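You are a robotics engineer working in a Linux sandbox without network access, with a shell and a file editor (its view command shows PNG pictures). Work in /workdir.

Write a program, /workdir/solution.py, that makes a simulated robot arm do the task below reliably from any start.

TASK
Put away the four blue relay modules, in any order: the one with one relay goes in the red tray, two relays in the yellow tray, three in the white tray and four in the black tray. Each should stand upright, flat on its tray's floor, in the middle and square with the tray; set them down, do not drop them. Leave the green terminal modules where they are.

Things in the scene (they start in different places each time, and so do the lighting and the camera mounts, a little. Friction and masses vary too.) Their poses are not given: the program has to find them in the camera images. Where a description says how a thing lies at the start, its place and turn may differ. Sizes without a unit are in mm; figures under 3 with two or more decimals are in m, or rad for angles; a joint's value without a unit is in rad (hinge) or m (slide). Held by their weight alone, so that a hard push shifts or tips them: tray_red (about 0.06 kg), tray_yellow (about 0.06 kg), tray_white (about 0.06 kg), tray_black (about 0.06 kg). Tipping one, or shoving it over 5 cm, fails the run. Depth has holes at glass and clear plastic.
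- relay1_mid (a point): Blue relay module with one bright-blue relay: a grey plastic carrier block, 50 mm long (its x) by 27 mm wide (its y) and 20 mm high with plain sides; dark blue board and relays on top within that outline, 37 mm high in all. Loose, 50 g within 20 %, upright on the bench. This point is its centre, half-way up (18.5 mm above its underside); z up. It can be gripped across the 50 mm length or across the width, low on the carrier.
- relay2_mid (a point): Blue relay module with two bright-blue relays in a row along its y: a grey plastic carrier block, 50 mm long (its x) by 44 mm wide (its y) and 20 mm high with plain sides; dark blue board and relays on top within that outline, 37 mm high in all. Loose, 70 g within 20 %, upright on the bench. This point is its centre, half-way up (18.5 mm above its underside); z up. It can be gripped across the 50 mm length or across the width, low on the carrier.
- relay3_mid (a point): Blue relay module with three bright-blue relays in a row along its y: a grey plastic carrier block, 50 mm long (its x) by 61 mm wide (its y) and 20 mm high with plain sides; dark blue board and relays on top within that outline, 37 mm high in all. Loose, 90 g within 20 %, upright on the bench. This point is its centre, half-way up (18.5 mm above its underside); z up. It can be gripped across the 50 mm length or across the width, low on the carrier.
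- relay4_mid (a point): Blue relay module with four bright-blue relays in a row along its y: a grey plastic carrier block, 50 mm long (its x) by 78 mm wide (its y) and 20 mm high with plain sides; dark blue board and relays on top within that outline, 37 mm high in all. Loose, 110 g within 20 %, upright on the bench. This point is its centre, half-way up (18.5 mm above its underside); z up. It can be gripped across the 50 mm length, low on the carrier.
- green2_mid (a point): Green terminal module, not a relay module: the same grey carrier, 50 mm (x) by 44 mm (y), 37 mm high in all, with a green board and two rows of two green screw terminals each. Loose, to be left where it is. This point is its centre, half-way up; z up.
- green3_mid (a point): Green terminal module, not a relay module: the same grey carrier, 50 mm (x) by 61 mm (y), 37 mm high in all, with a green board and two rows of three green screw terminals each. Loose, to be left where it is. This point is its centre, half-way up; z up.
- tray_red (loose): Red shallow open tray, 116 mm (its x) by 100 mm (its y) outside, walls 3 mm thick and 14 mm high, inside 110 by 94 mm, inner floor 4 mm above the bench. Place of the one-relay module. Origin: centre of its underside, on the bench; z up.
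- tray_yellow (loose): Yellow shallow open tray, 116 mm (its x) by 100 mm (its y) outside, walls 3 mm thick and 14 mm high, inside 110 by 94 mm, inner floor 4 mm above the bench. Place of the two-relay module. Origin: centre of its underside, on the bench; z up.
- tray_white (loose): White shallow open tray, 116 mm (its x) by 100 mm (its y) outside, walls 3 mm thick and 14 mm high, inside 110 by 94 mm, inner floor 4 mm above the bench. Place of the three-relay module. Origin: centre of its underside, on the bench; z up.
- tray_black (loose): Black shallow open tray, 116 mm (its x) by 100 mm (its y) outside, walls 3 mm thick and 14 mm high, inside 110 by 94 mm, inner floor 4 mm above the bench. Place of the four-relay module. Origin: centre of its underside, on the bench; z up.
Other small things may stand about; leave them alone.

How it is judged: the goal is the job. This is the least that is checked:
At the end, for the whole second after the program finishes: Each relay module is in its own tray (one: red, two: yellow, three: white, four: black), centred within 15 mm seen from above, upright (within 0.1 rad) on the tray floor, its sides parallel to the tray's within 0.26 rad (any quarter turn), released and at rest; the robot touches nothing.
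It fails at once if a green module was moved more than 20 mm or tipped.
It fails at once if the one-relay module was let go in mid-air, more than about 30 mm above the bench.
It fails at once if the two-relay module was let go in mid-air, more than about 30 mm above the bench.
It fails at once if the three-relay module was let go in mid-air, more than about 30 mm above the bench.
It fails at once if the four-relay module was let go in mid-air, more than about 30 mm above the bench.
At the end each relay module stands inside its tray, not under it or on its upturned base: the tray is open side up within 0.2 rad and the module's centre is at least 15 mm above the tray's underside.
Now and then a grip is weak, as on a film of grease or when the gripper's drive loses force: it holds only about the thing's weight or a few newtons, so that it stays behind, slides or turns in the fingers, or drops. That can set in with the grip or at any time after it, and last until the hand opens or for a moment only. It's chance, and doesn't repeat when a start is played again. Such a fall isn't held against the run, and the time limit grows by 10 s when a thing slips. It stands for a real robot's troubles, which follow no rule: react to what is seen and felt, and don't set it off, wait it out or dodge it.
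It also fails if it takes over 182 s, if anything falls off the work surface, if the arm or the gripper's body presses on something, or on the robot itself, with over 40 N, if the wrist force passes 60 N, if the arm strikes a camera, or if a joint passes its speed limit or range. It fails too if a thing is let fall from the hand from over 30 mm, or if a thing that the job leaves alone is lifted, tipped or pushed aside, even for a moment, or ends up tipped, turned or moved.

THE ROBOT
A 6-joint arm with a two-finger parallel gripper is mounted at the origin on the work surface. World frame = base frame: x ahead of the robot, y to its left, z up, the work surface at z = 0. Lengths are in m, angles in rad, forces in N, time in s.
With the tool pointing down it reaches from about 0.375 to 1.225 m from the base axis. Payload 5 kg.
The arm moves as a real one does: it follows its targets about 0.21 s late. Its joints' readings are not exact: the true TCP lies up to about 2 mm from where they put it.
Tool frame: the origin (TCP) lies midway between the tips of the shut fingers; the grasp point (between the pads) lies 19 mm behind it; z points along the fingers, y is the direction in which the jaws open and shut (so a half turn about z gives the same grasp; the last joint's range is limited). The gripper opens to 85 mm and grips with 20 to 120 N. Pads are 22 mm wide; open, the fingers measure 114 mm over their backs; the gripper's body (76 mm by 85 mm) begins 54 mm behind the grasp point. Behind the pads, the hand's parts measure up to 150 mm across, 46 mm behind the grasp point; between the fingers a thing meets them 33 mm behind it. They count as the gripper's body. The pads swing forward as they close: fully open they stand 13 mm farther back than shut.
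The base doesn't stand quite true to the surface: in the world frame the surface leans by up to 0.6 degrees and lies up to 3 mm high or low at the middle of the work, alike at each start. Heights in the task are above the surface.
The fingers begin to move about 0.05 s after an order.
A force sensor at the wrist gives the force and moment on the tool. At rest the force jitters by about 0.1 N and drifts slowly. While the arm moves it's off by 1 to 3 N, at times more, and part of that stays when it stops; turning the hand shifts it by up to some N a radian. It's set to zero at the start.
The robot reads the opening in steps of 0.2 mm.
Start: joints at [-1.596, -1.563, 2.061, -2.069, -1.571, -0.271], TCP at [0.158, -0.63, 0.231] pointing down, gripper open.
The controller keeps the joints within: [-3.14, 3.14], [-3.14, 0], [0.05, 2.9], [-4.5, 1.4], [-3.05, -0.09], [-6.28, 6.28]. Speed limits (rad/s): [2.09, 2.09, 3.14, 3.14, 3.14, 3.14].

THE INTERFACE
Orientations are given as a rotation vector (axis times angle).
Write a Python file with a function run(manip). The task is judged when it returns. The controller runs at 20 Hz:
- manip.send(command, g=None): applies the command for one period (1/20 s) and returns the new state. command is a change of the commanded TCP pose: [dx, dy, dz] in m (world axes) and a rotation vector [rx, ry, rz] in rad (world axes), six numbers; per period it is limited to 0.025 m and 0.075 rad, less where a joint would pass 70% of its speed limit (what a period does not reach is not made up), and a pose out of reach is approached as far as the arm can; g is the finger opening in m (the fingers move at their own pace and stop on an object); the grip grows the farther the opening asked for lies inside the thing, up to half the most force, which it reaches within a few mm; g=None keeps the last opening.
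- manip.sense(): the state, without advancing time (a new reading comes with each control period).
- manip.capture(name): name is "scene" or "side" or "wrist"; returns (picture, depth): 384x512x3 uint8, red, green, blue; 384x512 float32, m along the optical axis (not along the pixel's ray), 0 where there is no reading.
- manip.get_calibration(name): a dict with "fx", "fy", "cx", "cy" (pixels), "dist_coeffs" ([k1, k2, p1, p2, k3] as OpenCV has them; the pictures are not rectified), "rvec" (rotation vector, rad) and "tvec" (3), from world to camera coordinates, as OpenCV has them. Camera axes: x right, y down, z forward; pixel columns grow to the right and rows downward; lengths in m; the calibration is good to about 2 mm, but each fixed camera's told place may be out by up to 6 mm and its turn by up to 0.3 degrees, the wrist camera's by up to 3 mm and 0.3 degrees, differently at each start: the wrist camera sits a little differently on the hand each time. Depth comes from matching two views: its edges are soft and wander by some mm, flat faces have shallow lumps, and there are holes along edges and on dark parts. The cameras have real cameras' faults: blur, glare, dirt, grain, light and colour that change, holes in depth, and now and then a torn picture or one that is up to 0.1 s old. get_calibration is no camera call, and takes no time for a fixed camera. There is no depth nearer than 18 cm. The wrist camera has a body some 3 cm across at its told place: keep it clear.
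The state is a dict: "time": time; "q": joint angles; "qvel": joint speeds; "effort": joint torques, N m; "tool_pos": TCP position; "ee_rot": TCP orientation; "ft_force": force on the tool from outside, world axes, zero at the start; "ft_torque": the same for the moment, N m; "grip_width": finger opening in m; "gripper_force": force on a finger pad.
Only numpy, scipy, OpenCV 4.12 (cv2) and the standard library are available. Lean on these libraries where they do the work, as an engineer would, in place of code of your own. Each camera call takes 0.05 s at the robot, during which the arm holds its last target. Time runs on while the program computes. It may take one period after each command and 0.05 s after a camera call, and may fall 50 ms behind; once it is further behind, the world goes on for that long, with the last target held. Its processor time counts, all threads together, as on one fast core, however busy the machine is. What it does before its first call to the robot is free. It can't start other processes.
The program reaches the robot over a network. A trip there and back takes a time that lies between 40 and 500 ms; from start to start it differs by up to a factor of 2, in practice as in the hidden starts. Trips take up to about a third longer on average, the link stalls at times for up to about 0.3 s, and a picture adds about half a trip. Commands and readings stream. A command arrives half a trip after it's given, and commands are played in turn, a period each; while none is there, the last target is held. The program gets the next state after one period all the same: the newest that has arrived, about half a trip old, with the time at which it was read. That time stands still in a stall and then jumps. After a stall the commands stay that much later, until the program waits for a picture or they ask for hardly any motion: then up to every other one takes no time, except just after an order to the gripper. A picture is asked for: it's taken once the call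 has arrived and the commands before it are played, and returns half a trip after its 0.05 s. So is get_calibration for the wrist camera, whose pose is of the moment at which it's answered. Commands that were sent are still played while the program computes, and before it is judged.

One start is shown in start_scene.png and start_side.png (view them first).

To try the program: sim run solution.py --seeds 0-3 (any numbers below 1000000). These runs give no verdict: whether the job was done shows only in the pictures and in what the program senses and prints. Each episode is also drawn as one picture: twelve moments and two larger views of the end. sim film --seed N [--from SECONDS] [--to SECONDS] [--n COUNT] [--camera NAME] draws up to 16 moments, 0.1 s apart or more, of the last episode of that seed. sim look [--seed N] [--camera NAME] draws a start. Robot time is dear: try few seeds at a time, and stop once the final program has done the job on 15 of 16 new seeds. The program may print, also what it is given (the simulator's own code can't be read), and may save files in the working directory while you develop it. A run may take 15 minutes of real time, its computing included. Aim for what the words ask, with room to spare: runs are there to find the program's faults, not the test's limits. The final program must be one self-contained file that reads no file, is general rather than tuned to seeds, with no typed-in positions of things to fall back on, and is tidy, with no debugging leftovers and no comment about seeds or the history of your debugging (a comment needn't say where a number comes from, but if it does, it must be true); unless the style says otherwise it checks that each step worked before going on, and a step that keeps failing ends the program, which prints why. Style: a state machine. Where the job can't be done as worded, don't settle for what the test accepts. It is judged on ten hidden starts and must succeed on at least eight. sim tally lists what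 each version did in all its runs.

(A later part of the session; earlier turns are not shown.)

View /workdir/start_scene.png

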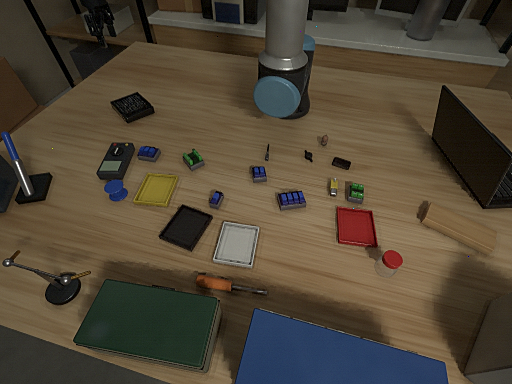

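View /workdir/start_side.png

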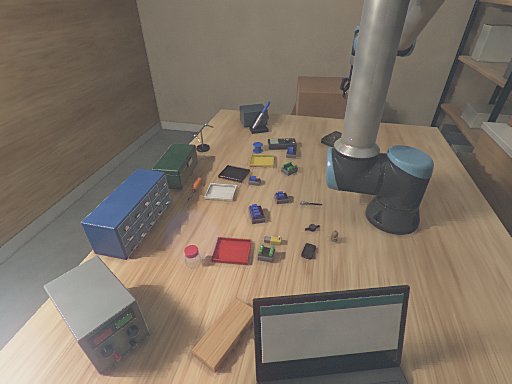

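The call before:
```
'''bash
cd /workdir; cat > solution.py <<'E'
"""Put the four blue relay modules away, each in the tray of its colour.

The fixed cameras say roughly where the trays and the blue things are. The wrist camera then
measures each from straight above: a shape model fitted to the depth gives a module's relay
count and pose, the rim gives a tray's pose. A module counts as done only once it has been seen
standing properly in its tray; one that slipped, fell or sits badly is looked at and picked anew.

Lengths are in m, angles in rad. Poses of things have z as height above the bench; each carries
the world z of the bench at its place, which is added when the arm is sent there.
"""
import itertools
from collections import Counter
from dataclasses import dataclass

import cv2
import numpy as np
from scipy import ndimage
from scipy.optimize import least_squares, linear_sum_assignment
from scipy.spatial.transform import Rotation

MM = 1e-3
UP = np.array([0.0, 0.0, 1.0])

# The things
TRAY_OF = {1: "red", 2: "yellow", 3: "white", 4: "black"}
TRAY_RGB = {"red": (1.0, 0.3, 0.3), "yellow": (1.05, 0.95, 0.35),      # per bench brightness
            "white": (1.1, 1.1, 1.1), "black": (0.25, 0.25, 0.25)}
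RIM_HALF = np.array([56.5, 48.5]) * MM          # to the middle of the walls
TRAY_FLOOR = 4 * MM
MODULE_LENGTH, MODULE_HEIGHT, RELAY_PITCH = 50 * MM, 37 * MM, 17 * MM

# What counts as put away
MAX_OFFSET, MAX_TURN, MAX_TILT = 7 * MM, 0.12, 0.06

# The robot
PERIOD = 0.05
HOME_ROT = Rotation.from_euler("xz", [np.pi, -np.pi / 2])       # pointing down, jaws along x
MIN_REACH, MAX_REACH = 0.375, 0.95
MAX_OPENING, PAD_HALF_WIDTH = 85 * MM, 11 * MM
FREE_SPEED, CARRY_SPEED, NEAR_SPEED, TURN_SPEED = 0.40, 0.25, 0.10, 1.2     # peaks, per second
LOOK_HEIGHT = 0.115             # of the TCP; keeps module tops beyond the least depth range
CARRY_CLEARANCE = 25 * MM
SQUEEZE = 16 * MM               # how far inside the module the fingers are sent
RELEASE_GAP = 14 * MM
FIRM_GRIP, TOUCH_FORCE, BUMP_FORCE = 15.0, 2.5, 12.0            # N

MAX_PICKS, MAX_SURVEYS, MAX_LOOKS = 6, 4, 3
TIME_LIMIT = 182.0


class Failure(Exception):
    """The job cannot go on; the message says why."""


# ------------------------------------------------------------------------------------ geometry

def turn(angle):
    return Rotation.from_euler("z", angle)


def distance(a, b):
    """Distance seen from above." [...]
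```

View /workdir/pics/off.png

```text
data/f100747.pkl 0.06 0.17 [[391, 311, 31], [532, -119, 31], [433, -43, 31], [497, 65, 32], [604, -398, 37]]
data/f103994.pkl 0.03 0.17 [[491, 322, 31], [483, -46, 31], [377, 209, 30], [494, -158, 31], [690, -402, 39]]
data/f104786.pkl 0.03 0.16 [[494, 155, 28], [538, -185, 32], [423, -301, 29], [517, -327, 29], [634, -426, 39]]
data/f110778.pkl 0.03 0.16 [[440, -236, 31], [459, 0, 32], [480, -344, 31], [469, 343, 32], [680, -390, 39]]
data/f133654.pkl 0.03 0.16 [[488, -381, 31], [566, 166, 32], [522, 8, 30], [430, -8, 30], [675, -411, 39]]
data/f62165.pkl 0.03 0.16 [[438, -266, 31], [524, -224, 30], [517, 431, 30], [557, -71, 28], [747, -410, 39]]
data/f68016.pkl 0.03 0.16 [[501, 362, 29], [428, 217, 32], [476, -281, 32], [355, -310, 31], [644, -368, 39]]
data/f68093.pkl 0.04 0.2 [[591, -70, 27], [414, 191, 31], [496, -447, 31], [502, 226, 30], [666, -413, 39]]
data/f73720.pkl 0.04 0.2 [[356, -277, 31], [429, 128, 31], [509, -306, 31], [489, -162, 30], [660, -405, 39]]
data/f88496.pkl 0.04 0.19 [[406, -145, 30], [392, -258, 31], [401, 273, 30], [487, 129, 28], [644, -415, 38]]
data/f89805.pkl 0.03 0.21 [[481, -319, 30], [362, -266, 32], [429, -141, 30], [468, -56, 30], [688, -396, 39]]
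data/f91440.pkl 0.04 0.2 [[542, -384, 31], [357, 324, 32], [561, -35, 30], [455, 23, 30], [717, -425, 39]]
data/f91709.pkl 0.04 0.2 [[429, -131, 31], [417, -241, 30], [473, -339, 31], [447, 93, 30], [554, -371, 38]]
data/f94921.pkl 0.04 0.21 [[431, 228, 32], [442, 4, 30], [471, -112, 31], [432, 349, 30], [615, -389, 38]]
data/s0.pkl 0.04 0.21 [[419, -111, 31], [545, -351, 32], [383, -281, 27], [349, 345, 29], [633, -364, 39]]
data/s1.pkl 0.03 0.17 [[464, -222, 32], [446, -342, 32], [449, 355, 32], [445, -111, 28], [621, -354, 39]]
data/s2.pkl 0.04 0.17 [[505, -109, 32], [449, -233, 32], [475, 355, 32], [507, -455, 29], [648, -375, 39]]
data/s3.pkl 0.03 0.16 [[363, -267, 31], [521, -89, 32], [591, 7, 31], [512, -206, 28], [651, -427, 39]]
data/s0.pkl
  blue [ 0.387 -0.285  0.029] (1, array([ 0.378, -0.286,  0.   ]), array([-0.014,  0.033, -0.326])) 0.02
  blue [ 0.419 -0.121  0.031] (2, array([ 0.411, -0.115,  0.   ]), array([ 0.016,  0.017, -0.076])) 0.03
  blue [ 0.541 -0.356  0.031] (4, array([ 0.539, -0.357,  0.   ]), array([-0.003,  0.006, -0.165])) 0.02
  tray [ 0.664 -0.07   0.004] 0.035 [ 0.008 -0.     0.   ] [1.087 1.065 0.591] 0.04
  tray [ 0.556 -0.236  0.004] -0.054 [0.008 0.002 0.   ] [1.087 1.083 1.074] 0.03
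  blue [ 0.552 -0.365  0.031] (4, array([ 0.539, -0.356,  0.   ]), array([ 0.   ,  0.026, -0.156])) 0.02
  blue [ 0.634 -0.367  0.04 ] (3, array([ 0.638, -0.374,  0.04 ]), array([ 3.139,  0.001, -2.299])) 0.04
  tray [0.622 0.239 0.004] -0.01 [ 0.006 -0.003  0.   ] [1.013 0.439 0.431] 0.03
  tray [0.667 0.088 0.004] -0.208 [0.007 0.002 0.   ] [0.456 0.46  0.456] 0.03
  tray [ 0.664 -0.068  0.004] 0.033 [0.008 0.002 0.   ] [1.059 1.038 0.611] 0.03
  tray [ 0.556 -0.234  0.004] -0.055 [0.008 0.004 0.   ] [1.046 1.046 1.033] 0.03
  blue [ 0.388 -0.281  0.029] (1, array([ 0.379, -0.284,  0.   ]), array([-0.026,  0.027, -0.349])) 0.02
  blue [ 0.42  -0.107  0.029] (2, array([ 0.411, -0.116,  0.001]), array([-0.048,  0.039, -0.073])) 0.07
  blue [ 0.545 -0.325  0.024] (1, array([ 0.543, -0.331,  0.   ]), array([-0.033,  0.011, -0.188])) 0.02
  tray [0.623 0.241 0.004] -0.005 [ 0.007 -0.001  0.   ] [1.012 0.614 0.614] 0.03
  tray [0.666 0.09  0.004] -0.21 [0.006 0.004 0.   ] [0.446 0.446 0.438] 0.04
  blue [0.347 0.346 0.03 ] (3, array([0.34 , 0.347, 0.   ]), array([-0.002,  0.015, -0.326])) 0.03
  blue [ 0.417 -0.112  0.031] (2, array([ 0.413, -0.114,  0.   ]), array([-0.003,  0.013, -0.081])) 0.03
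data/s1.pkl
  blue [ 0.463 -0.232  0.031] (2, array([ 0.456, -0.228,  0.   ]), array([-0.001,  0.017, -0.373])) 0.03
  blue [ 0.446 -0.346  0.031] (3, array([ 0.439, -0.35 ,  0.   ]), array([-0.008,  0.014, -0.259])) 0.03
  blue [ 0.448 -0.121  0.031] (1, array([ 0.439, -0.115,  0.   ]), array([ 0.026,  0.023, -0.341])) 0.02
  tray [ 0.646 -0.077  0.004] -0.001 [ 0.006 -0.007  0.   ] [1.205 1.199 1.164] 0.04
  tray [ 0.654 -0.221  0.004] -0.05 [ 0.006 -0.003  0.   ] [0.924 0.444 0.439] 0.04
  blue [ 0.474 -0.228  0.03 ] (1, array([ 0.48 , -0.241,  0.018]), array([-1.726, -0.049,  1.233])) 0.2
  blue [ 0.62 -0.36  0.04] (3, array([ 0.618, -0.359,  0.04 ]), array([-3.141,  0.006, -2.165])) 0.07
  blue [ 0.46  -0.122  0.029] None 0.06
  tray [0.664 0.074 0.004] -0.037 [ 0.008 -0.008  0.   ] [1.173 1.019 0.58 ] 0.03
  tray [ 0.645 -0.075  0.004] 0.0 [ 0.005 -0.005  0.   ] [1.278 1.272 1.241] 0.03
  tray [0.655 0.218 0.004] -0.151 [ 0.007 -0.008  0.   ] [0.383 0.389 0.389] 0.03
  tray [ 0.652 -0.219  0.004] -0.055 [ 0.004 -0.001  0.   ] [0.932 0.506 0.512] 0.03
  blue [ 0.465 -0.224  0.031] (2, array([ 0.456, -0.228,  0.   ]), array([-0.013,  0.047, -0.322])) 0.02
  blue [0.453 0.324 0.031] (2, array([0.445, 0.331, 0.   ]), array([0.033, 0.01 , 0.078])) 0.03
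  blue [ 0.449 -0.333  0.03 ] (3, array([ 0.438, -0.347, -0.   ]), array([ 0.009,  0.04 , -0.292])) 0.16
  blue [ 0.45  -0.112  0.03 ] (1, array([ 0.439, -0.115,  0.   ]), array([-0.061,  0.032, -0.309])) 0.02
  tray [0.663 0.078 0.004] -0.036 [ 0.007 -0.004  0.   ] [1.219 1.065 0.604] 0.04
  tray [0.654 0.222 0.004] -0.145 [ 0.006 -0.004  0.   ] [0.426 0.426 0.426] 0.04
  blue [0.45  0.351 0.032] (4, array([0.446, 0.349, 0.   ]), array([0.001, 0.01 , 0.104])) 0.03
  blue [ 0.445 -0.112  0.031] (1, array([ 0.44 , -0.113,  0.   ]), array([ 0.002,  0.011, -0.305])) 0.02
data/s2.pkl
  blue [ 0.505 -0.113  0.032] (2, array([ 0.499, -0.107,  0.   ]), array([ 0.011,  0.019, -0.393])) 0.02
  blue [ 0.446 -0.236  0.031] (4, array([ 0.44 , -0.237,  0.   ]), array([-0.005,  0.013,  0.126])) 0.02
  blue [ 0.495 -0.447  0.022] None 0.07
  tray [ 0.699 -0.067  0.004] -0.102 [ 0.007 -0.001  0.   ] [1.095 0.464 0.458] 0.05
  tray [ 0.636 -0.209  0.004] 0.173 [0.004 0.001 0.   ] [0.393 0.387 0.381] 0.04
  blue [ 0.504 -0.121  0.031] (1, array([ 0.495, -0.115,  0.   ]), array([ 0.089,  0.026, -0.319])) 0.02
  blue [ 0.517 -0.452  0.029] None 0.19
  blue [ 0.647 -0.376  0.04 ] (3, array([ 0.646, -0.383,  0.04 ]), array([ 3.136,  0.009, -2.983])) 0.03
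  tray [ 0.699 -0.066  0.004] -0.104 [0.007 0.    0.   ] [1.107 0.48  0.48 ] 0.05
  tray [ 0.636 -0.208  0.004] 0.177 [0.004 0.002 0.   ] [0.373 0.367 0.36 ] 0.04
  tray [0.555 0.004 0.004] -0.037 [0.007 0.002 0.   ] [1.28  1.26  1.213] 0.04
  tray [0.587 0.229 0.004] 0.159 [ 0.007 -0.005  0.   ] [1.22  1.027 0.54 ] 0.04
  blue [ 0.507 -0.106  0.03 ] (2, array([ 0.498, -0.106,  0.   ]), array([-0.013,  0.032, -0.389])) 0.02
  blue [ 0.449 -0.23   0.031] (4, array([ 0.439, -0.236,  0.   ]), array([-0.004,  0.035,  0.158])) 0.02
  blue [0.476 0.333 0.024] (1, array([0.473, 0.339, 0.   ]), array([0.04 , 0.016, 0.197])) 0.02
  tray [0.555 0.006 0.004] -0.031 [0.007 0.004 0.   ] [1.278 1.256 1.218] 0.03
  tray [0.587 0.231 0.004] 0.165 [ 0.007 -0.003  0.   ] [1.323 1.113 0.609] 0.04
  tray [0.585 0.232 0.004] 0.166 [ 0.005 -0.002  0.   ] [1.311 1.118 0.677] 0.04
  blue [0.472 0.357 0.031] (3, array([0.47 , 0.355, 0.   ]), array([0.001, 0.022, 0.216])) 0.03
  tray [0.553 0.003 0.004] -0.032 [0.005 0.001 0.   ] [1.317 1.296 1.254] 0.04
  blue [ 0.503 -0.109  0.032] (2, array([ 0.499, -0.107,  0.   ]), array([-0.004,  0.018, -0.372])) 0.02
data/s3.pkl
  blue [ 0.522 -0.096  0.032] (3, array([ 0.518, -0.09 ,  0.   ]), array([-0.001,  0.017, -0.187])) 0.03
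  blue [ 0.365 -0.272  0.031] (4, array([ 0.357, -0.271,  0.   ]), array([-0.005,  0.012, -0.463])) 0.02
  blue [ 0.517 -0.21   0.031] (1, array([ 0.514, -0.206,  0.   ]), array([ 0.005,  0.022, -0.677])) 0.04
  tray [ 0.713 -0.068  0.004] 0.196 [0.009 0.002 0.   ] [0.369 0.369 0.347] 0.04
  tray [ 0.564 -0.327  0.004] -0.002 [0.012 0.003 0.   ] [0.955 0.398 0.381] 0.03
  blue [ 0.52  -0.209  0.03 ] (1, array([ 0.511, -0.207,  0.   ]), array([-0.044,  0.025, -0.636])) 0.02
  blue [ 0.597 -0.001  0.031] (2, array([0.588, 0.01 , 0.001]), array([ 0.019,  0.024, -0.445])) 0.02
  blue [ 0.653 -0.425  0.04 ] (3, array([ 0.651, -0.432,  0.04 ]), array([ 3.141,  0.006, -1.536])) 0.06
  tray [ 0.713 -0.066  0.004] 0.193 [0.009 0.004 0.   ] [0.412 0.412 0.394] 0.03
  tray [0.608 0.185 0.004] -0.066 [ 0.012 -0.001  0.   ] [1.152 1.139 1.091] 0.03
  blue [ 0.519 -0.207  0.03 ] (1, array([ 0.512, -0.206,  0.   ]), array([-0.017,  0.022, -0.647])) 0.02
  blue [0.596 0.006 0.03 ] (2, array([0.588, 0.008, 0.   ]), array([ 0.021,  0.034, -0.389])) 0.2
  blue [ 0.526 -0.089  0.031] (3, array([ 0.517, -0.09 ,  0.   ]), array([ 0.   ,  0.035, -0.189])) 0.03
  blue [ 0.383 -0.259  0.03 ] (1, array([ 0.37 , -0.264,  0.027]), array([ 2.835, -0.047,  1.15 ])) 0.11
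  tray [0.608 0.186 0.004] -0.069 [0.012 0.    0.   ] [1.218 1.205 1.154] 0.03
  tray [0.593 0.338 0.004] 0.098 [0.009 0.    0.   ] [1.179 1.038 0.519] 0.03
  blue [0.597 0.013 0.031] (2, array([0.59 , 0.008, 0.   ]), array([-0.018,  0.019, -0.438])) 0.02
  blue [ 0.51  -0.063  0.022] None 0.05
  blue [0.589 0.002 0.033] (2, array([0.588, 0.008, 0.   ]), array([ 0.012,  0.021, -0.466])) 0.04
  blue [ 0.52  -0.092  0.033] (3, array([ 0.517, -0.09 ,  0.   ]), array([-0.004,  0.003, -0.2  ])) 0.02
```

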